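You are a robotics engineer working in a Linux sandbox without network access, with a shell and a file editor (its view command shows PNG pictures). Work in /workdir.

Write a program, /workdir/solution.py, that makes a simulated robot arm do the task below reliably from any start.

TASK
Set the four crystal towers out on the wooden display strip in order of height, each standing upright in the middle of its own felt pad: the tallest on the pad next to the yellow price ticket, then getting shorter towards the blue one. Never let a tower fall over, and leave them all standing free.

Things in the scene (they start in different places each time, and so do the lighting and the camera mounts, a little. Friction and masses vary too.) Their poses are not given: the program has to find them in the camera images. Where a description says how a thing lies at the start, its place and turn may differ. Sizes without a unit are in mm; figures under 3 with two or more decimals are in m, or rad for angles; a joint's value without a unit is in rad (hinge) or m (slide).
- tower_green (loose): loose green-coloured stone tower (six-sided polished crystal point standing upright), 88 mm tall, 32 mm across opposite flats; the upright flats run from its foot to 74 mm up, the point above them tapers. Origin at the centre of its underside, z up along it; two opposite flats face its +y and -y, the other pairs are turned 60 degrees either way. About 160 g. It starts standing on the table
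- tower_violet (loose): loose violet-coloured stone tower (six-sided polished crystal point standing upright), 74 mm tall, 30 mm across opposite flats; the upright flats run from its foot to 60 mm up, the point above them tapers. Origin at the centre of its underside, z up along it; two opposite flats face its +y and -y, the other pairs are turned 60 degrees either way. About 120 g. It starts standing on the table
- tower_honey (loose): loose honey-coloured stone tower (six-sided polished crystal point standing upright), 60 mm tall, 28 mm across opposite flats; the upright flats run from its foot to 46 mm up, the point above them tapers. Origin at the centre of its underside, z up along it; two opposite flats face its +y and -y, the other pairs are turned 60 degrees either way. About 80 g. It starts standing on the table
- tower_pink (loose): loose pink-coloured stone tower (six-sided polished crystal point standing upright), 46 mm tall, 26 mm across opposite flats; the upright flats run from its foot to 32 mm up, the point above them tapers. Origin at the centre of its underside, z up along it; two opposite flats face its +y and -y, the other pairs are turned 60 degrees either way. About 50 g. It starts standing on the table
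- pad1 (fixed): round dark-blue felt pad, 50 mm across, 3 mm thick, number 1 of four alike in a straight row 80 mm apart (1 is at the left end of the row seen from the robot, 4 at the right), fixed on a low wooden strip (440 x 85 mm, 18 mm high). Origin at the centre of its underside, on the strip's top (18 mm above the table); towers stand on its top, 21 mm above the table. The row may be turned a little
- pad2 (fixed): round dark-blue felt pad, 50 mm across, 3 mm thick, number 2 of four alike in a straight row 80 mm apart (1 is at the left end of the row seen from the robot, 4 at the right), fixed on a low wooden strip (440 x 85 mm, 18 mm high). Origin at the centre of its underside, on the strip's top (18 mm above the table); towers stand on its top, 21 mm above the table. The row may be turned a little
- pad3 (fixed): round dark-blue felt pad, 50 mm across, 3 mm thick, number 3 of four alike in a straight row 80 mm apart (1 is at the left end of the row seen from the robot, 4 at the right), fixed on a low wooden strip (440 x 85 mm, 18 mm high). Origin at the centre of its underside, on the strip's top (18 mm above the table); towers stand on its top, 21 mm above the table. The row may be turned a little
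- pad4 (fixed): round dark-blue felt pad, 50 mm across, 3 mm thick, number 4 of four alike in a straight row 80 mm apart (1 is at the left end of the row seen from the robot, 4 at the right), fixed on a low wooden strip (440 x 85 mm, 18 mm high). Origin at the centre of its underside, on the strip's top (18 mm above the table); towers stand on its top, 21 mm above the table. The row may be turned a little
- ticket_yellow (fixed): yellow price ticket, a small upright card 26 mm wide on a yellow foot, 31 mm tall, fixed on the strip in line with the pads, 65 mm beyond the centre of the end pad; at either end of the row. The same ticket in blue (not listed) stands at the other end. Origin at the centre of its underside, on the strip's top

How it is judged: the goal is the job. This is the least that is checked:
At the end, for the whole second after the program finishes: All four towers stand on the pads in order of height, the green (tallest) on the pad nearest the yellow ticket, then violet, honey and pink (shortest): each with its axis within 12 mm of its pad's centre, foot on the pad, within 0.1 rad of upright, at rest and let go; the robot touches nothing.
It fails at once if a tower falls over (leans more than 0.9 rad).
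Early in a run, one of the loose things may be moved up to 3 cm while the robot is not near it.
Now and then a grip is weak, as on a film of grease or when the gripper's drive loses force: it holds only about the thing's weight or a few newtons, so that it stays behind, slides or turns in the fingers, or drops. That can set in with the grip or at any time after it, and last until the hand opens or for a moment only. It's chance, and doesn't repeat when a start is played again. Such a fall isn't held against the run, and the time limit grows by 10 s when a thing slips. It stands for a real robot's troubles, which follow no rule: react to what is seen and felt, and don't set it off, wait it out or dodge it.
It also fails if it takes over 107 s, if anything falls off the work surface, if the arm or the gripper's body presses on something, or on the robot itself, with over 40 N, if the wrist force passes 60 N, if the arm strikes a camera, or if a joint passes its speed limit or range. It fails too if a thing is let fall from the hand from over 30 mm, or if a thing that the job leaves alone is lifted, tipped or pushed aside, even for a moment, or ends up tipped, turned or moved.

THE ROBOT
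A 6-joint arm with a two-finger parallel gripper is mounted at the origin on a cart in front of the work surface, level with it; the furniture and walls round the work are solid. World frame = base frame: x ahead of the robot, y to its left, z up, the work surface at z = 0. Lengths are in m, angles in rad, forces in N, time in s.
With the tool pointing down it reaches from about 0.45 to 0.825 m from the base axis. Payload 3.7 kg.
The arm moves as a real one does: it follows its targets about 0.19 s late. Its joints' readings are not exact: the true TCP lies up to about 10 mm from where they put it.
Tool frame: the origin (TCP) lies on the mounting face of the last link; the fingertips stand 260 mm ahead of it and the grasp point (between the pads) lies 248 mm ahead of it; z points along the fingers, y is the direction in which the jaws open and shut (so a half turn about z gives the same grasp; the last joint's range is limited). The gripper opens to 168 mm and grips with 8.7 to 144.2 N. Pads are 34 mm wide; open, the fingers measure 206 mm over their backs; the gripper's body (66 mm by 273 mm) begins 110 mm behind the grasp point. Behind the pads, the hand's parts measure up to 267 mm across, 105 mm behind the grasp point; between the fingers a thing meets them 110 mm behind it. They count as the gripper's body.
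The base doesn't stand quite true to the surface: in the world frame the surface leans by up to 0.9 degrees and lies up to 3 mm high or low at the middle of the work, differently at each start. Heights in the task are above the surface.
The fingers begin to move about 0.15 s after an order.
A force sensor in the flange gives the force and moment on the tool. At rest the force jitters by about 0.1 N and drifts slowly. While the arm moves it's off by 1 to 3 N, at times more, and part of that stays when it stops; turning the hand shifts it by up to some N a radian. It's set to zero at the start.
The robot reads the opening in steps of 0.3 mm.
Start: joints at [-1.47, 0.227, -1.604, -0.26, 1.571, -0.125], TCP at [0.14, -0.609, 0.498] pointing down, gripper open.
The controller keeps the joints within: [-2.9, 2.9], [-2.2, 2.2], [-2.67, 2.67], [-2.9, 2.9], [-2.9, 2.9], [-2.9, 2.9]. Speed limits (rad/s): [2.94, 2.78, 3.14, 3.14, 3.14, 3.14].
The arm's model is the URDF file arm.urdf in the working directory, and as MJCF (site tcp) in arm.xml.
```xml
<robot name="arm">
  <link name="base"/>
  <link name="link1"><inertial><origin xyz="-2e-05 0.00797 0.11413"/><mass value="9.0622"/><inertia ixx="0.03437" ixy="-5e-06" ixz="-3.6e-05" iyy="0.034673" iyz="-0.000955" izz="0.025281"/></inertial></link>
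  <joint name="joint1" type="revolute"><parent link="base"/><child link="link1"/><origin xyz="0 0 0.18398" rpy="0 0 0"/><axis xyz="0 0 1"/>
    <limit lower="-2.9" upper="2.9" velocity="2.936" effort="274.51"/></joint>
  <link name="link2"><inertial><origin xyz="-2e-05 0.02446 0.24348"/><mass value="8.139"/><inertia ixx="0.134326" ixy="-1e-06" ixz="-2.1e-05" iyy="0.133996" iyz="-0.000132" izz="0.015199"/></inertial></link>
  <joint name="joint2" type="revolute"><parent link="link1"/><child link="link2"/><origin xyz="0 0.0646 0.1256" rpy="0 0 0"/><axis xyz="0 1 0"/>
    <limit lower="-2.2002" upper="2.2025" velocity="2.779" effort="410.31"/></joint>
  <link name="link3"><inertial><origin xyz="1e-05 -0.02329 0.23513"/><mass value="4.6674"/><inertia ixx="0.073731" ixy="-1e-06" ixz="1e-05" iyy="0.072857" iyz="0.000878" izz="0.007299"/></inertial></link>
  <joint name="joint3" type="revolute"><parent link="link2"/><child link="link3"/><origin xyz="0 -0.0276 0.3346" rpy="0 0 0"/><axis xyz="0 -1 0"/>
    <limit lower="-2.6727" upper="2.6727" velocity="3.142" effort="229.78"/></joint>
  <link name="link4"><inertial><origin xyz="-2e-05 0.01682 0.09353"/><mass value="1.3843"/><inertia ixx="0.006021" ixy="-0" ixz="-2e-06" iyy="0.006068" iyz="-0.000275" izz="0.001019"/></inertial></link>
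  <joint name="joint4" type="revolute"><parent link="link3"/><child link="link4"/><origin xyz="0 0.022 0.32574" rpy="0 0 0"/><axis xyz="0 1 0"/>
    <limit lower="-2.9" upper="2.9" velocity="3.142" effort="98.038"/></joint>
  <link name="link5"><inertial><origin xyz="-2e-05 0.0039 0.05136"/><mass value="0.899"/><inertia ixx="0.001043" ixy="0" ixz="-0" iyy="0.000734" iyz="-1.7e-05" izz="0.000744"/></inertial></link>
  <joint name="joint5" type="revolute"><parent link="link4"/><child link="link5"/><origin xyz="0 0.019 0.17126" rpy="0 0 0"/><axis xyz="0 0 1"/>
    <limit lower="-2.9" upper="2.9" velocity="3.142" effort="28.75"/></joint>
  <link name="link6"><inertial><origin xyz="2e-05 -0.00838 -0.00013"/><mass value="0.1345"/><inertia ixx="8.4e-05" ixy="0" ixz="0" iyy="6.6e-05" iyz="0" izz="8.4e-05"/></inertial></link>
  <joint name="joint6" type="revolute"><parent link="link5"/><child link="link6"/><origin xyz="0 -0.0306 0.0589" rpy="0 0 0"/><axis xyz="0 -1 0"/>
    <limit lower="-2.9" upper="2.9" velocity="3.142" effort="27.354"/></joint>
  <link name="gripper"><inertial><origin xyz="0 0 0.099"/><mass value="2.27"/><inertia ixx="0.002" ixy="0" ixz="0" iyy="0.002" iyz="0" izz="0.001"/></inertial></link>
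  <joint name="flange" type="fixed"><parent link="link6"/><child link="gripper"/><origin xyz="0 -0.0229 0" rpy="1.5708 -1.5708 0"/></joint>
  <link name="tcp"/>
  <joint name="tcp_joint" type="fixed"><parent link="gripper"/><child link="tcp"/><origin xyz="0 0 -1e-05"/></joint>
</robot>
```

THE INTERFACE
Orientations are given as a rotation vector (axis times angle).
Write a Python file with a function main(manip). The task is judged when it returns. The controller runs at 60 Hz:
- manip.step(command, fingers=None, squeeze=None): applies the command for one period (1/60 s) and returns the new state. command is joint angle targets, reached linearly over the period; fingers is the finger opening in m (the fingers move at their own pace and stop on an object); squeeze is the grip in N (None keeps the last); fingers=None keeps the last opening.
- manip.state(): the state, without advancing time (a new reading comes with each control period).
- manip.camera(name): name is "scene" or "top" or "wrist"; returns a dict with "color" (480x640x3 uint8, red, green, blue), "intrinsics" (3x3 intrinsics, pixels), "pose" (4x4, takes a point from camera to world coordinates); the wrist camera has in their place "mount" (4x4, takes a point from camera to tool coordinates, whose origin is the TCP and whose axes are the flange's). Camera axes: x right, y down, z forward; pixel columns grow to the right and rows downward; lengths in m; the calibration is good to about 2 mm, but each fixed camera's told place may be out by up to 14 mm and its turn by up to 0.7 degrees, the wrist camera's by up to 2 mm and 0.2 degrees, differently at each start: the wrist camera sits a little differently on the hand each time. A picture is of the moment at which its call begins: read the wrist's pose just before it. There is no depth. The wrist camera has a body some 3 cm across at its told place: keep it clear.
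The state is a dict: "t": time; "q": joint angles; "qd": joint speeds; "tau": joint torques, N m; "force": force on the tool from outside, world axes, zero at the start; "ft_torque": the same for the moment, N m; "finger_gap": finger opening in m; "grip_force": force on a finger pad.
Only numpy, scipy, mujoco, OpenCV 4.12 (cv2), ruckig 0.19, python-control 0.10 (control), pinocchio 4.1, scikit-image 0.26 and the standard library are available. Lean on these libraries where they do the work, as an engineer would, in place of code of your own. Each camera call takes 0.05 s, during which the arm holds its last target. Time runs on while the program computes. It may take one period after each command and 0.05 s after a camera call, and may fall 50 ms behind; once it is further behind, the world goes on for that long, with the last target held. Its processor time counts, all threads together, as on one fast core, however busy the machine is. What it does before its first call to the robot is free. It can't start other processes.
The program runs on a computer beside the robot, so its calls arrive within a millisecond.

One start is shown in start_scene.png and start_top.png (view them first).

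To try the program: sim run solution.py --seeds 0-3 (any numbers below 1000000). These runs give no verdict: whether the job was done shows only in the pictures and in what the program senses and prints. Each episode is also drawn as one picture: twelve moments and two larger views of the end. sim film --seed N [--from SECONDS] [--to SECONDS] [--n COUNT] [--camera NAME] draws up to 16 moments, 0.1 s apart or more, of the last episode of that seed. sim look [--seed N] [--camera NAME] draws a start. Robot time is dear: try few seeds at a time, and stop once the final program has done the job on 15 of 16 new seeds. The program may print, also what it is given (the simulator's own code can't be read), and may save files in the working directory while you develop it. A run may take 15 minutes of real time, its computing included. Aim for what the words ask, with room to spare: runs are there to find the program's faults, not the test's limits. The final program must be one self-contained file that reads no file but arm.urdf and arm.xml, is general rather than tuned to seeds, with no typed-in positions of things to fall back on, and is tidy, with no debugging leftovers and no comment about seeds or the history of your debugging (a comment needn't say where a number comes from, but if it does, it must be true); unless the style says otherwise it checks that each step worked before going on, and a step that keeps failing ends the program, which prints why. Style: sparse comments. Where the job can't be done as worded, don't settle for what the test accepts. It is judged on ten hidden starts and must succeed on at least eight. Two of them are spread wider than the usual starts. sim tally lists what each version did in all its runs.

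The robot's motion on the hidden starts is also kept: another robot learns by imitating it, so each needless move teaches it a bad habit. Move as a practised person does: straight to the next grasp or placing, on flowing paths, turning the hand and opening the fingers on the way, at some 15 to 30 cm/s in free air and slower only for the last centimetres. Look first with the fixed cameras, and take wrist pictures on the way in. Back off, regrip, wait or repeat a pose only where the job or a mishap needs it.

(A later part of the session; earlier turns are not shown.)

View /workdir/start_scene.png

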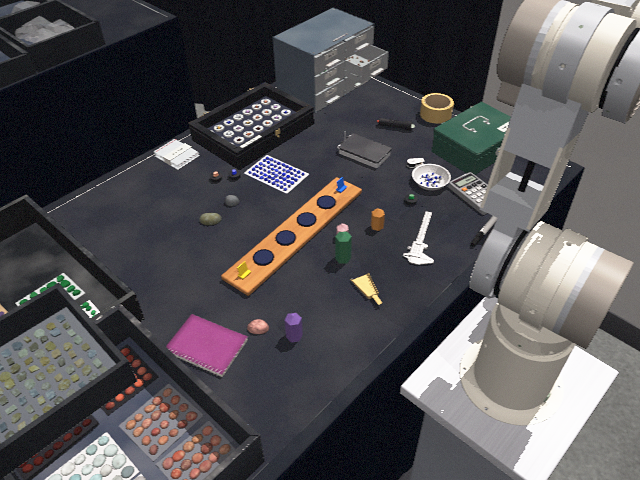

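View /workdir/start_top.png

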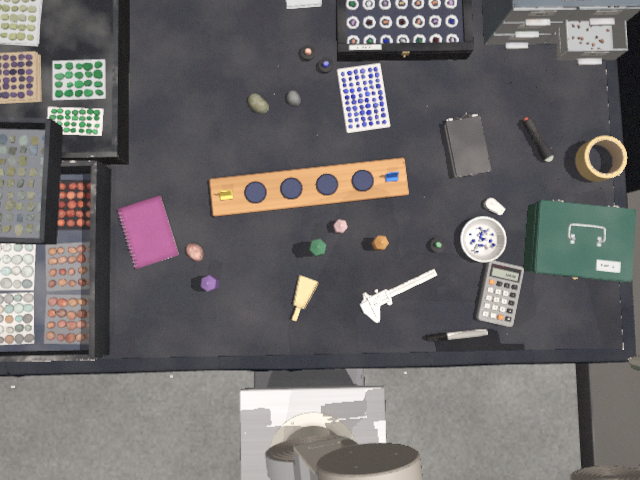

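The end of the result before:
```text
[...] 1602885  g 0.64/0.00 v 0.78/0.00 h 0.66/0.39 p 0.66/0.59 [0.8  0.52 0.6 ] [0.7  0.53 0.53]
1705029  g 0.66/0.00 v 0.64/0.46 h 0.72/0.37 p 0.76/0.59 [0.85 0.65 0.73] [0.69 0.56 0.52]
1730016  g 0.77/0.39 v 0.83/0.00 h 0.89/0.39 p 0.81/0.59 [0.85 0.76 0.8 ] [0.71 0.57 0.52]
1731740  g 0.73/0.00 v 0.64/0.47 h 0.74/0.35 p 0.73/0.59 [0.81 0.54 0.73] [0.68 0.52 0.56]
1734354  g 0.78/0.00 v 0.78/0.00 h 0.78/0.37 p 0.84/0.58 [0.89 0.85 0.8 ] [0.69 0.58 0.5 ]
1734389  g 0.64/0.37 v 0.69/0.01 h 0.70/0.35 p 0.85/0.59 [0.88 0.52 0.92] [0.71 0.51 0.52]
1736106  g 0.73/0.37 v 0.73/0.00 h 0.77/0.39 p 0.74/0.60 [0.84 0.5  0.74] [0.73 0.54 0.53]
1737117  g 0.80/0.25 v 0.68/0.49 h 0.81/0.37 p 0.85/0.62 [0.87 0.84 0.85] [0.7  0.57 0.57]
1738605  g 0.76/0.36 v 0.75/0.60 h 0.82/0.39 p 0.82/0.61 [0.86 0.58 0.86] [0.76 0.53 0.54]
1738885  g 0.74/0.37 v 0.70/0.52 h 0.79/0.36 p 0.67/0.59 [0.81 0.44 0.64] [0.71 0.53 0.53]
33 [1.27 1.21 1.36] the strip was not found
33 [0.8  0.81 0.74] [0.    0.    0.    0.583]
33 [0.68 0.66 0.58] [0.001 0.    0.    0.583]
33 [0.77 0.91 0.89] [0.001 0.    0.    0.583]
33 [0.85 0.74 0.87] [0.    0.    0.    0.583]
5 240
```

```bash
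cd /workdir && cat -n solution.py | sed -n 1,560p
```

```bash
cd /workdir && cat -n solution.py | sed -n 560,1200p
```

```bash
cd /workdir && cat t9.py; cat t6.py; cat ed.py; ls; ls d | wc -l
```

```text
     1	"""Set four crystal towers on the felt pads, tallest next to the yellow ticket.
     2	
     3	A pose is (x, y, z, yaw, pitch). The hand's pose is that of its grasp point, with z pointing
     4	back along the fingers and the jaws along y. The fixed cameras give a first map; silhouette fits
     5	in wrist pictures, taken on the move, carry it into the arm's own coordinates.
     6	"""
     7	import itertools
     8	from collections import namedtuple
     9	
    10	import cv2
    11	import mujoco
    12	import numpy as np
    13	import ruckig
    14	from scipy.spatial.transform import Rotation
    15	
    16	cv2.setNumThreads(1)
    17	
    18	# colour: (height, height of the flats, width across the flats), tallest first
    19	TOWERS = {"green": (0.088, 0.074, 0.032), "violet": (0.074, 0.060, 0.030),
    20	          "honey": (0.060, 0.046, 0.028), "pink": (0.046, 0.032, 0.026)}
    21	PAD_Y = (0.12, 0.04, -0.04, -0.12)
    22	PAD_RADIUS, PAD_TOP, STRIP_TOP = 0.025, 0.021, 0.018
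    23	TICKET_Y, TICKET_TOP = (0.185, -0.185), 0.049
    24	CLUTTER_TOP = 0.024  # assumed of everything else on the table
    25	CENTRED = 0.007
    26	
    27	# colour: (hue, hue tolerance, least saturation, least value), hues in degrees
    28	COLOURS = {"green": (126, 48, 0.15, 0.07), "violet": (279, 29, 0.19, 0.11),
    29	           "honey": (38, 22, 0.37, 0.16), "pink": (2, 26, 0.07, 0.20), "wood": (34, 24, 0.27, 0.15)}
    30	CLOTH_TINT = np.array([0.98, 0.98, 1.04])
    31	EXPOSURE = 0.016  # s, allowed for as motion blur
    32	EDGE_NOISE = 1.5  # pixels
    33	RIM_POINTS = 48
    34	FIXED = 1e-4  # the spread of a pose coordinate that is not to be fitted
    35	
    36	TOOL_IN_HAND = np.array([[1, 0, 0, 0], [0, -1, 0, 0], [0, 0, -1, 0.248], [0, 0, 0, 1.0]])
    37	TIP, FINGER_WIDTH, FINGER_THICKNESS = 0.012, 0.034, 0.019
    38	BODY_BOX = ((-0.033, -0.137, 0.105), (0.033, 0.137, 0.25))
    39	CAMERA_BOX = ((0.065, -0.04, 0.185), (0.105, 0.005, 0.23))
    40	PLAY, TIGHT_PLAY = 0.010, 0.005  # between each open jaw and the tower
    41	SQUEEZE, FIRM_SQUEEZE = 16.0, 24.0  # light, as a squeeze on the point would wedge the hand up
    42	LEAN = np.pi / 4  # of the hand, either way, when it stands a fallen tower up
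    43	
    44	DT = 1 / 60
    45	CRUISE, CLIMB, GENTLE, CREEP = 0.27, 0.20, 0.08, 0.012  # m/s
    46	JOINT_SPEED = 2.2
    47	NEAREST, FARTHEST = 0.45, 0.825  # from the base axis
    48	TRIES = 5
    49	
    50	UP = np.array([0, 0, 1.0, 0, 0])
    51	PITCH = np.array([0, 0, 0, 0, 1.0])
    52	
    53	Fit = namedtuple("Fit", "pose cov matched telling closeness")
    54	Hold = namedtuple("Hold", "yaw offset play")  # offset is along the finger pads
    55	
    56	
    57	class Failure(Exception):
    58	    """The job cannot go on."""
    59	
    60	
    61	class Mishap(Exception):
    62	    """A step went wrong and can be tried again."""
    63	
    64	
    65	# ---------------------------------------------------------------- geometry
    66	
    67	def frame(pose):
    68	    x, y, z, yaw, pitch = pose
    69	    cy, sy, cp, sp = np.cos(yaw), np.sin(yaw), np.cos(pitch), np.sin(pitch)
    70	    return np.array([[cy * cp, -sy, cy * sp, x], [sy * cp, cy, sy * sp, y],
    71	                     [-sp, 0, cp, z], [0, 0, 0, 1]])
    72	
    73	
    74	def pose_of(transform):
    75	    r = transform[:3, :3]
    76	    return np.r_[transform[:3, 3], np.arctan2(-r[0, 1], r[1, 1]), np.arctan2(-r[2, 0], r[2, 2])]
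    77	
    78	
    79	def moved(transform, points):
    80	    return np.asarray(points) @ transform[:3, :3].T + transform[:3, 3]
    81	
    82	
    83	def apart(a, b):
    84	    """Horizontal distance."""
    85	    return np.linalg.norm(a[..., :2] - b[..., :2], axis=-1)
    86	
    87	
    88	def bearing(place):
    89	    return np.arctan2(place[1], place[0])
    90	
    91	
    92	def wrap(angle, period):
    93	    return (angle + period / 2) % period - period / 2
    94	
    95	
    96	def box(xs, ys, zs):
    97	    return np.array(list(itertools.product(xs, ys, zs)), float)
    98	
    99	
   100	def ring(radius, z, count, y=0.0, turn=0.0):
   101	    a = turn + np.arange(count) * 2 * np.pi / count
   102	    return np.c_[radius * np.cos(a), y + radius * np.sin(a), np.full(count, z)]
   103	
   104	
   105	def spread(*sigmas):
   106	    return np.diag(np.square(sigmas))
   107	
   108	
   109	def tip_depth(pitch):
   110	    """How far the fingers reach below the grasp point."""
   111	    return TIP * np.cos(pitch) + FINGER_WIDTH / 2 * np.abs(np.sin(pitch))
   112	
   113	
   114	STRIP = box((-0.0425, 0.0425), (-0.22, 0.22), (0, STRIP_TOP))
   115	PADS = [np.vstack([ring(PAD_RADIUS, z, 24, y) for z in (STRIP_TOP, PAD_TOP)]) for y in PAD_Y]
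   116	ROW_PARTS = [(STRIP, "wood")] + [(pad, "felt") for pad in PADS]
   117	TICKETS = [box((-0.008, 0.008), (y - 0.013, y + 0.013), (STRIP_TOP, TICKET_TOP)) for y in TICKET_Y]
   118	
   119	
   120	# ---------------------------------------------------------------- vision
   121	
   122	def likeness(rgb, colour):
   123	    """How well each pixel matches a colour, from 0 to 1."""
   124	    if colour == "felt":
   125	        return 1 - likeness(rgb, "wood")
   126	    hue, tolerance, saturation, value = COLOURS[colour]
   127	    h, s, v = cv2.split(cv2.cvtColor(rgb.astype(np.float32) / 255, cv2.COLOR_RGB2HSV))
   128	    off_hue = np.abs(h - hue)
   129	    margin = np.minimum((tolerance - np.minimum(off_hue, 360 - off_hue)) / 10, (s / saturation - 1) * 2.5)
   130	    if colour == "pink":  # so pale that lit facets bleach, and that it tints the cloth round it
   131	        margin = np.minimum(margin, (0.46 - s) * 10)
   132	        brightest = np.partition((v * (margin > 0)).ravel(), -15)[-15]
   133	        value = np.clip(0.56 * brightest, value, 0.53)
   134	        margin = np.maximum(margin, np.minimum(np.minimum((v - 0.98) * 25, 0.2 - s), 0.2))
   135	    return np.clip(np.minimum(margin, (v / value - 1) * 2.5) + 0.5, 0, 1)
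   136	
   137	
   138	def white_balanced(image, covered):
   139	    """The picture with the cast of the light taken out, judging by the dark table cloth."""
   140	    pixels = image[::8, ::8][covered[::8, ::8] == 0].astype(float)
   141	    high, low = pixels.max(axis=1), pixels.min(axis=1)
   142	    cloth = pixels[(high > 20) & (high < 125) & (low > 0.6 * high)]
   143	    if len(cloth) < 200:
   144	        return image
   145	    gains = CLOTH_TINT / np.median(cloth / cloth.mean(axis=1, keepdims=True), axis=0)
   146	    table = np.clip(np.arange(256)[:, None, None] * gains / gains.min(), 0, 255)
   147	    return cv2.LUT(image, table.round().astype(np.uint8))
   148	
   149	
   150	class View:
   151	    """A picture with its camera, and a mask of what the hand covers in it.
   152	
   153	    For the wrist camera, drift is how the world moves against the hand during the exposure.
   154	    """
   155	
   156	    def __init__(self, shot, pose, hand=None, gap=None, drift=np.eye(4)):
   157	        self.image, self.K, self.pose, self.hand, self.drift = shot["color"], shot["intrinsics"], pose, hand, drift
   158	        self.from_world = np.linalg.inv(pose)
   159	        self.covered = self.blank()
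   160	        if hand is not None:
   161	            half = FINGER_WIDTH / 2 + 0.002
   162	            parts = [box((-0.033, 0.031), (-0.14, 0.14), (0.11, 0.16))]
   163	            for side in (-1, 1):
   164	                inner, outer = side * (gap / 2 - 0.002), side * (gap / 2 + FINGER_THICKNESS + 0.002)
   165	                parts += [box((-half, half), (inner, outer), (-TIP, 0.14)),
   166	                          box((-0.02, 0.031), (inner, side * 0.14), (0.1, 0.14))]
   167	            for part in parts:
   168	                self.paint(self.covered, moved(hand, part))
   169	        self.image = white_balanced(self.image, self.covered)
   170	
   171	    def blank(self):
   172	        return np.zeros(self.image.shape[:2], np.uint8)
   173	
   174	    def project(self, points):
   175	        p = moved(self.from_world, points) @ self.K.T
   176	        return p[:, :2] / np.maximum(p[:, 2:], 0.01)
   177	
   178	    def unproject(self, pixels, z):
   179	        rays = np.c_[pixels, np.ones(len(pixels))] @ np.linalg.inv(self.K).T @ self.pose[:3, :3].T
   180	        return self.pose[:3, 3] + rays * ((z - self.pose[2, 3]) / rays[:, 2:])
   181	
   182	    def shows(self, point):
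   183	        return np.all(np.abs(self.project([point[:3]])[0] / self.image.shape[1::-1] - 0.5) < 0.5)
   184	
   185	    def paint(self, mask, points, value=1, grow=0, origin=(0, 0)):
   186	        """Fill the silhouette of a convex shape."""
   187	        hull = cv2.convexHull(np.round((self.project(points) - origin) * 16).astype(np.int32))
   188	        cv2.fillConvexPoly(mask, hull, value, shift=4)
   189	        if grow:
   190	            cv2.polylines(mask, [hull], True, value, 2 * grow, shift=4)
   191	        return mask
   192	
   193	    def rim(self, shape, transform):
   194	        """Points of a convex shape spaced along its silhouette, and their outward normals."""
   195	        pixels = self.project(moved(transform, shape))
   196	        a = cv2.convexHull(pixels.astype(np.float32), returnPoints=False).ravel()
   197	        b = np.roll(a, -1)
   198	        sides = pixels[b] - pixels[a]
   199	        lengths = np.linalg.norm(sides, axis=1)
   200	        along = np.r_[0, np.cumsum(lengths)]
   201	        stations = (np.arange(RIM_POINTS) + 0.5) * along[-1] / RIM_POINTS
   202	        k = np.searchsorted(along, stations) - 1
   203	        share = ((stations - along[k]) / lengths[k])[:, None]
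   204	        return shape[a[k]] * (1 - share) + shape[b[k]] * share, sides[k, ::-1] * (1, -1) / lengths[k, None]
   205	
   206	    def edges(self, pixels, normals, colour, hidden, reach, loose):
   207	        """Search along each normal for where the colour ends: (offset, found, telling).
   208	
   209	        A point tells nothing where it is hidden, or where what lies behind has the same colour;
   210	        but a loose search also takes a mere change of shade for an edge.
   211	        """
   212	        steps = np.arange(-reach - 3, reach + 4)
   213	        grid = (pixels[:, None] + normals[:, None] * steps[:, None]).astype(np.float32)
   214	        rgb = cv2.remap(self.image, grid, None, cv2.INTER_LINEAR).astype(np.float32)
   215	        blind = cv2.remap(hidden, grid, None, cv2.INTER_NEAREST, borderValue=1)
   216	        windows = np.lib.stride_tricks.sliding_window_view
   217	        usable = ~windows(blind, 7, axis=1).any(axis=2)
   218	        like = likeness(rgb, colour)
   219	        falling = np.array([1, 1, 1, 0, -1, -1, -1]) / 3
   220	        drop = windows(like, 7, axis=1) @ falling
   221	        if loose:
   222	            shade = np.linalg.norm(windows(rgb, 7, axis=1) @ falling, axis=2)
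   223	            drop = np.maximum(drop, (0.55 + 0.15 * like[:, 1:-5]) * np.tanh(shade / 14))
   224	        drop *= usable
   225	        best = np.argmax(drop - 0.2 * np.abs(steps[3:-3]) / reach, axis=1)
   226	        rows = np.arange(len(pixels))
   227	        across = rgb[rows[:, None], best[:, None] + np.arange(7)]
   228	        contrast = across[:, 0] - across[:, -1]
   229	        inside = np.einsum("nkc,nc->nk", across - across[:, -1:], contrast)
   230	        inside = np.clip(inside / (np.square(contrast).sum(axis=1, keepdims=True) + 1), 0, 1)
   231	        found = drop[rows, best] > 0.4
   232	        telling = usable[:, reach] & (found | loose | (like[:, reach] < 0.5))
   233	        return best - reach + inside.sum(axis=1) - 3.5, found, telling
   234	
   235	    def fit(self, parts, mean, cov, hidden, reaches, start=None, in_hand=False, loose=False):
   236	        """Fit the silhouettes of (shape, colour) parts, given a Gaussian prior on their pose."""
   237	        base, drift = (self.hand, np.eye(4)) if in_hand else (np.eye(4), self.drift)
   238	        pose, prior = np.array(mean if start is None else start), np.linalg.inv(cov)
   239	        for reach in reaches:
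   240	            transform = base @ frame(pose)
   241	            rows = []
   242	            for shape, colour in parts:
   243	                points, normals = self.rim(shape, transform)
   244	                pixels = self.project(moved(transform, points))
   245	                blur = np.abs(((self.project(moved(drift @ transform, points)) - pixels) * normals).sum(axis=1))
   246	                stretch = 1 + blur[:, None] / 7  # blurred edges are sampled, and trusted, more coarsely
   247	                edges = self.edges(pixels, normals * stretch, colour, hidden, reach, loose)
   248	                rows.append((points, normals / stretch, pixels, *edges))
   249	            points, normals, pixels, offset, found, telling = map(np.concatenate, zip(*rows))
   250	            jac = np.stack([((self.project(moved(base @ frame(pose + 1e-5 * e), points)) - pixels)
   251	                             * normals).sum(axis=1) / 1e-5 for e in np.eye(5)], axis=1)
   252	            step = np.zeros(5)
   253	            for scale in (reach, reach / 2, reach / 3):
   254	                weight = found / (1 + np.square((offset - jac @ step) / scale)) / EDGE_NOISE ** 2
   255	                information = jac.T @ (jac * weight[:, None]) + prior
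   256	                step = np.linalg.solve(information, jac.T @ (weight * offset) + prior @ (mean - pose))
   257	            pose += step
   258	        error = np.abs(offset - jac @ step) / (1.8 if loose else 1.3)
   259	        matched = found & (error < 1)
   260	        return Fit(pose, np.linalg.inv(information), matched.sum(), (telling | matched).sum(),
   261	                   np.mean(matched * (1 - error)))
   262	
   263	    def search(self, tower, pose, hidden, distance, count=1):
   264	        """The poses within a distance of one at which a tower best covers its colour: (score, pose)."""
   265	        points = moved(frame(pose), tower.shape(pose))
   266	        pixels, centre = self.project(points), self.project([pose[:3]])
   267	        radius = int(distance * self.K[0, 0] / moved(self.from_world, pose[:3])[2])
   268	        band = max(3, int(np.ptp(pixels, axis=0).min() / 5))
   269	        low = np.floor(pixels.min(axis=0)).astype(int) - band
   270	        size = np.ceil(pixels.max(axis=0)).astype(int) + band - low
   271	        inner = self.paint(np.zeros(size[::-1], np.float32), points, origin=low)
   272	        outer = self.paint(np.zeros(size[::-1], np.float32), points, grow=band, origin=low) - inner
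   273	        cut = np.array([[1.0, 0, radius - low[0]], [0, 1, radius - low[1]]])
   274	        window = tuple(size + 2 * radius)
   275	        seen = 1 - cv2.warpAffine(hidden, cut, window, flags=cv2.INTER_NEAREST, borderValue=1)
   276	        like = likeness(cv2.warpAffine(self.image, cut, window, flags=cv2.INTER_NEAREST), tower.colour)
   277	        score = cv2.matchTemplate(like * seen, inner / inner.sum() - outer / outer.sum(), cv2.TM_CCORR)
< truncated lines 278-295 >
...: fit.closeness)
   296	
   297	
   298	def good(fit, least, share=0.75):
   299	    return fit.matched >= max(least, share * fit.telling)
   300	
   301	
   302	def is_lying(pose):
   303	    return bool(abs(pose[4]) > 0.9)
   304	
   305	
   306	class Tower:
   307	    """A tower, with its origin where it is grasped: on its axis, just above its centre of mass."""
   308	
   309	    def __init__(self, colour):
   310	        self.colour = colour
   311	        height, flats, self.width = TOWERS[colour]
   312	        self.radius = self.width / np.sqrt(3)
   313	        self.below = flats / 2 + 0.005
   314	        self.above = height - self.below
   315	        ends, point = (-self.below, flats - self.below), ring(0.0015, self.above, 6)
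   316	        # Standing, its flats face the jaws; fallen, it rests on a flat and its edges face them.
   317	        self.upright, self.fallen = (np.vstack([ring(self.radius, z, 6, turn=turn) for z in ends] + [point])
   318	                                     for turn in (0, np.pi / 6))
   319	        self.cloud = np.vstack([ring(self.radius, z, 12) for z in np.linspace(*ends, 5)] + [point])
   320	        self.pose = self.pad = None
   321	        self.cov = None  # set once the wrist camera has seen it
   322	        self.dropped = False  # or lost from sight: it may lean a little, or be on the strip
   323	        self.lying = self.done = False
   324	        self.mishaps = 0
   325	
   326	    def shape(self, pose=None):
   327	        return self.fallen if (self.lying if pose is None else is_lying(pose)) else self.upright
   328	
   329	    def points(self):
   330	        return moved(frame(self.pose), self.shape())
   331	
   332	    @property
   333	    def top(self):
   334	        return self.points()[:, 2].max()
   335	
   336	    def opening(self, play):
   337	        return (2 * self.radius if self.lying else self.width) + 2 * play
   338	
   339	
   340	def find_row(top):
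   341	    """The strip's pose, with its y axis along the row and pointing to the robot's left."""
   342	    wood = (likeness(top.image, "wood") > 0.5).astype(np.uint8)
   343	    contours, _ = cv2.findContours(wood, cv2.RETR_EXTERNAL, cv2.CHAIN_APPROX_SIMPLE)
   344	    solid = cv2.drawContours(top.blank(), contours, -1, 1, -1)
   345	    solid = cv2.morphologyEx(solid, cv2.MORPH_OPEN, cv2.getStructuringElement(cv2.MORPH_ELLIPSE, (21, 21)))
   346	    fits = []
   347	    for contour in cv2.findContours(solid, cv2.RETR_EXTERNAL, cv2.CHAIN_APPROX_SIMPLE)[0]:
   348	        centre, size, angle = cv2.minAreaRect(top.unproject(contour[:, 0], STRIP_TOP)[:, :2].astype(np.float32))
   349	        if max(size) > 0.3:
   350	            guess = np.r_[centre, 0, wrap(np.radians(angle) + np.pi / 2 * (size[0] > size[1]), np.pi), 0]
   351	            fits.append(top.fit(ROW_PARTS, guess, spread(0.03, 0.03, FIXED, 0.1, FIXED), top.covered, (14, 8, 5, 3)))
   352	    best = max(fits, key=lambda fit: fit.matched, default=None)
   353	    if best is None or best.matched < 100:
   354	        raise Mishap("the strip was not found")
   355	    return best.pose
   356	
   357	
   358	def yellow_is_left(top, row):
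   359	    """Tell the tickets apart by how much bluer one is than the other."""
   360	    blueness = []
   361	    for ticket in TICKETS:
   362	        red, _, blue = top.image[top.paint(top.blank(), moved(frame(row), ticket)) > 0].mean(axis=0)
   363	        blueness.append((blue - red) / (blue + red))
   364	    if abs(blueness[0] - blueness[1]) < 0.1:
   365	        raise Mishap("the tickets could not be told apart")
   366	    return blueness[0] < blueness[1]
   367	
   368	
   369	def find_tower(tower, top, scene, row):
   370	    """A standing tower's pose from above, with the side view to rule out look-alikes."""
   371	    best, highest = None, 0.4
   372	    for _, guess in top.search(tower, np.r_[0.8 * row[:2], tower.below, 0, 0], top.covered, 0.5, count=5):
   373	        if not NEAREST - 0.1 < np.hypot(*guess[:2]) < FARTHEST + 0.03:
   374	            continue
   375	        from_above, guess = top.search(tower, guess, top.covered, 0.01)[0]
   376	        from_side = scene.search(tower, guess, scene.covered, 0.05)[0][0]
   377	        fit = top.fit_tower(tower, guess, top.covered)
   378	        score = 0.35 * from_above + 0.15 * from_side + 0.5 * fit.closeness
   379	        if score > highest:
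   380	            best, highest = fit.pose, score
   381	    if best is None:
   382	        raise Mishap(f"the {tower.colour} tower was not found")
   383	    return best
   384	
   385	
   386	def find_clutter(top, towers):
   387	    """Points where something other than a tower stands out from the table cloth."""
   388	    image = cv2.blur(top.image, (2, 2)).astype(np.int16)
   389	    cloth = cv2.medianBlur(cv2.resize(top.image, (80, 60), interpolation=cv2.INTER_AREA), 21)
   390	    excess = (image - cv2.resize(cloth, image.shape[1::-1])).max(axis=2)
   391	    mask = cv2.morphologyEx((excess > 38).astype(np.uint8), cv2.MORPH_OPEN, np.ones((2, 2), np.uint8))
   392	    for tower in towers:
   393	        top.paint(mask, tower.points(), value=0, grow=3)
   394	    rows, columns = np.nonzero(mask[::2, ::2])
   395	    return top.unproject(2 * np.c_[columns, rows], CLUTTER_TOP)
   396	
   397	
   398	class Scene:
   399	    """Where the row, the towers and the clutter are, and how the held tower sits in the hand."""
   400	
   401	    def __init__(self, top, side):
   402	        self.towers = [Tower(colour) for colour in TOWERS]
   403	        self.row, self.row_cov = find_row(top), None
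   404	        for tower, pad in zip(self.towers, PAD_Y if yellow_is_left(top, self.row) else PAD_Y[::-1]):
   405	            tower.pose, tower.pad = find_tower(tower, top, side, self.row), pad
   406	        self.clutter = find_clutter(top, self.towers)
   407	        self.correction = np.eye(4)  # from the top camera's coordinates to the arm's
   408	        self.corrected = False
   409	        self.held = self.grip = None
   410	
   411	    def seat(self, tower):
   412	        """Where the tower's origin belongs."""
   413	        return moved(frame(self.row), [0, tower.pad, PAD_TOP + tower.below])
   414	
   415	    def on_strip(self, place):
   416	        return np.all(np.abs(moved(np.linalg.inv(frame(self.row)), place[:3])[:2]) < STRIP[-1, :2])
   417	
   418	    def level(self, place):
   419	        """The height of what a tower would rest on."""
   420	        return self.row[2] + PAD_TOP * self.on_strip(place)
   421	
   422	    def cluttered(self, place, radius):
   423	        return apart(self.clutter, place).min() < radius
   424	
   425	    def hidden(self, view, subject=None):
   426	        """The mask of whatever may cover a tower, or else the row."""
   427	        mask, eye = view.covered.copy(), view.pose[:3, 3]
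   428	        for tower in self.towers:
   429	            if tower is subject or (subject and subject is self.held):
   430	                continue
   431	            if not subject or tower is self.held or apart(tower.pose, eye) < apart(subject.pose, eye):
   432	                view.paint(mask, tower.points(), grow=3)
   433	        return mask
   434	
   435	    def lookalike(self, view, tower):
   436	        """The mask of the wood, for the honey tower, or of the pads, for the violet one."""
   437	        mask = view.blank()
   438	        if tower.colour == "honey":
   439	            view.paint(mask, moved(frame(self.row), STRIP), grow=2)
   440	        if tower.colour in ("honey", "violet"):
   441	            for pad in PADS:
   442	                view.paint(mask, moved(frame(self.row), pad), value=int(tower.colour == "violet"))
   443	        return mask
   444	
   445	    def correct(self, shift):
   446	        """Move all that only the fixed cameras have placed, since it shares their error."""
   447	        self.correction, self.corrected = shift @ self.correction, True
   448	        self.row = pose_of(shift @ frame(self.row))
   449	        self.clutter = moved(shift, self.clutter)
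   450	        for tower in self.towers:
   451	            if tower.cov is None:
   452	                tower.pose = pose_of(shift @ frame(tower.pose))
   453	
   454	    def track_row(self, view):
   455	        if self.row_cov is None:
   456	            cov, reaches, least = spread(0.02, 0.02, 0.008, 0.02, FIXED), (40, 20, 8, 3), 70
   457	        else:
   458	            cov, reaches, least = self.row_cov + spread(0.003, 0.003, 0.001, 0.004, 0), (10, 5, 3), 40
   459	        fit = view.fit(ROW_PARTS, self.row, cov, self.hidden(view), reaches)
   460	        if good(fit, least, 0.55):
   461	            self.correct(frame(fit.pose) @ np.linalg.inv(frame(self.row)))
   462	            self.row_cov = fit.cov
   463	
   464	    def track_tower(self, view, tower):
   465	        """Update a tower from a wrist picture, and say whether it was seen."""
   466	        if not view.shows(tower.pose):
   467	            return False
   468	        hidden = self.hidden(view, tower)
   469	        doubtful = hidden | self.lookalike(view, tower)
   470	        fit = None
   471	        if tower.cov is not None:
   472	            parts, cov = [(tower.shape(), tower.colour)], tower.cov + spread(0.002, 0.002, 0.001, 0.05, 0)
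   473	            fit = view.fit(parts, tower.pose, cov, doubtful, (8, 4, 3))
   474	            if not good(fit, 12):  # glare can spoil its colour, but not its outline
   475	                fit = view.fit(parts, tower.pose, cov, hidden, (4, 3, 3), loose=True)
   476	                fit = fit if good(fit, 20) else None
   477	        if fit is None:
   478	            score, guess = view.search(tower, tower.pose, doubtful, 0.055)[0]
   479	            if score < 0.3:
   480	                if not tower.dropped:
   481	                    return False
   482	                guess = tower.pose
   483	            sigma_z = 0.008 if self.row_cov is None else 0.004
   484	            fit = view.fit_tower(tower, guess, hidden if tower.dropped else doubtful, sigma_z)
   485	            if not good(fit, 24, 0.7) or abs(fit.pose[2] - guess[2]) > 3 * sigma_z:
   486	                return False
   487	            if not self.corrected:
   488	                self.correct(frame((fit.pose - tower.pose) * (1, 1, 1, 0, 0)))
   489	        tower.pose, tower.cov = fit.pose, fit.cov
   490	        return True
   491	
   492	    def track_grip(self, view, slipped=False):
   493	        """Update the held tower's pose in the hand, and say whether it was seen there."""
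   494	        tower = self.held
   495	        hidden = view.covered | self.lookalike(view, tower)
   496	
   497	        def fit_from(start, cov):
   498	            return view.fit([(tower.shape(), tower.colour)], self.grip, cov, hidden, (14, 7, 3), start, in_hand=True)
   499	
   500	        fit = fit_from(self.grip, spread(0.001, 0.002, 0.008, 0.05, 0.06))
   501	        if slipped and not good(fit, 7, 0.85):
   502	            fit = max((fit_from(self.grip + (0, 0, -slide, 0, turn), spread(0.003, 0.002, 0.03, 0.05, 0.2))
   503	                       for slide in (0, 0.015, 0.03) for turn in (-0.3, 0, 0.3)), key=lambda fit: fit.matched)
   504	        seen = good(fit, 7, 0.7)
   505	        if seen:
   506	            self.grip = fit.pose
   507	        tower.pose = pose_of(view.hand @ frame(self.grip))
   508	        return seen
   509	
   510	    def update(self, view, slipped=False):
   511	        """Take in a wrist picture, and return the towers seen in it."""
   512	        seen = [self.held] if self.held and self.track_grip(view, slipped) else []
   513	        self.track_row(view)
   514	        return seen + [t for t in self.towers if not (t is self.held or t.done) and self.track_tower(view, t)]
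   515	
   516	    def notice_shifts(self, top):
   517	        """Catch up, from the top camera, with any waiting tower that has been moved."""
   518	        for tower in self.towers:
   519	            if tower.done or tower.lying or tower is self.held or self.on_strip(tower.pose):
   520	                continue
   521	            score, guess = top.search(tower, tower.pose, top.covered, 0.045)[0]
   522	            if score > 0.5 and apart(guess, tower.pose) > 0.008 and not self.cluttered(guess, 0.006):
   523	                fit = top.fit_tower(tower, guess, top.covered)
   524	                if fit.matched >= 36:
   525	                    tower.pose, tower.cov = fit.pose, None
   526	
   527	    def identify(self, view, tower, distance):
   528	        """Look for a lost tower, standing or fallen, near where it was; say whether it was found."""
   529	        place, hidden = tower.pose[:2], view.covered | self.lookalike(view, tower)
   530	        attitudes = [(self.row[2] + tower.below, 0, 0)]
   531	        attitudes += [(self.row[2] + tower.width / 2, k * np.pi / 6, np.pi / 2) for k in range(6)]
   532	        guesses = [guess for attitude in attitudes
   533	                   for score, guess in view.search(tower, np.r_[place, attitude], hidden, distance, 2) if score > 0.2]
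   534	        best = self.best_guess(view, tower, guesses)
   535	        if best is None and tower.dropped and view.hand is not None:
   536	            grid = np.linspace(-0.056, 0.056, 8)
   537	            spots = [place + (x, y) for x in grid for y in grid]
   538	            best = self.best_guess(view, tower, [np.r_[spot, attitude] for spot in spots for attitude in attitudes])
   539	        if best:
   540	            tower.pose, tower.lying = best.pose, is_lying(best.pose)
   541	            tower.cov = None if view.hand is None else best.cov
   542	        return best is not None
   543	
   544	    def best_guess(self, view, tower, guesses):
   545	        """The best fit from guesses made at table height, or None."""
   546	        best, highest = None, 25
   547	        for guess in guesses:
   548	            height = guess[2] + self.level(guess) - self.row[2]
   549	            guess = np.r_[view.unproject(view.project([guess[:3]]), height)[0], guess[3:]]
   550	            fit = view.fit_tower(tower, guess, view.covered, 0.003, 0.15)
   551	            merit = fit.matched - 15 * (self.cluttered(fit.pose, 0.005) and not self.on_strip(fit.pose))
   552	            taken = any(apart(t.pose, fit.pose) < 0.02 for t in self.towers if t is not tower)
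   553	            if good(fit, 24) and merit > highest and not taken:
   554	                best, highest = fit, merit
   555	        return best
   556	
   557	    def room(self, tower, pose, play=PLAY):
   558	        """The least distance from the open hand, at a pose, to anything but the given tower."""
   559	        things = [moved(frame(t.pose), t.cloud) for t in self.towers if t is not tower]
   560	        things += [moved(frame(self.row), ticket) for ticket in TICKETS]
```

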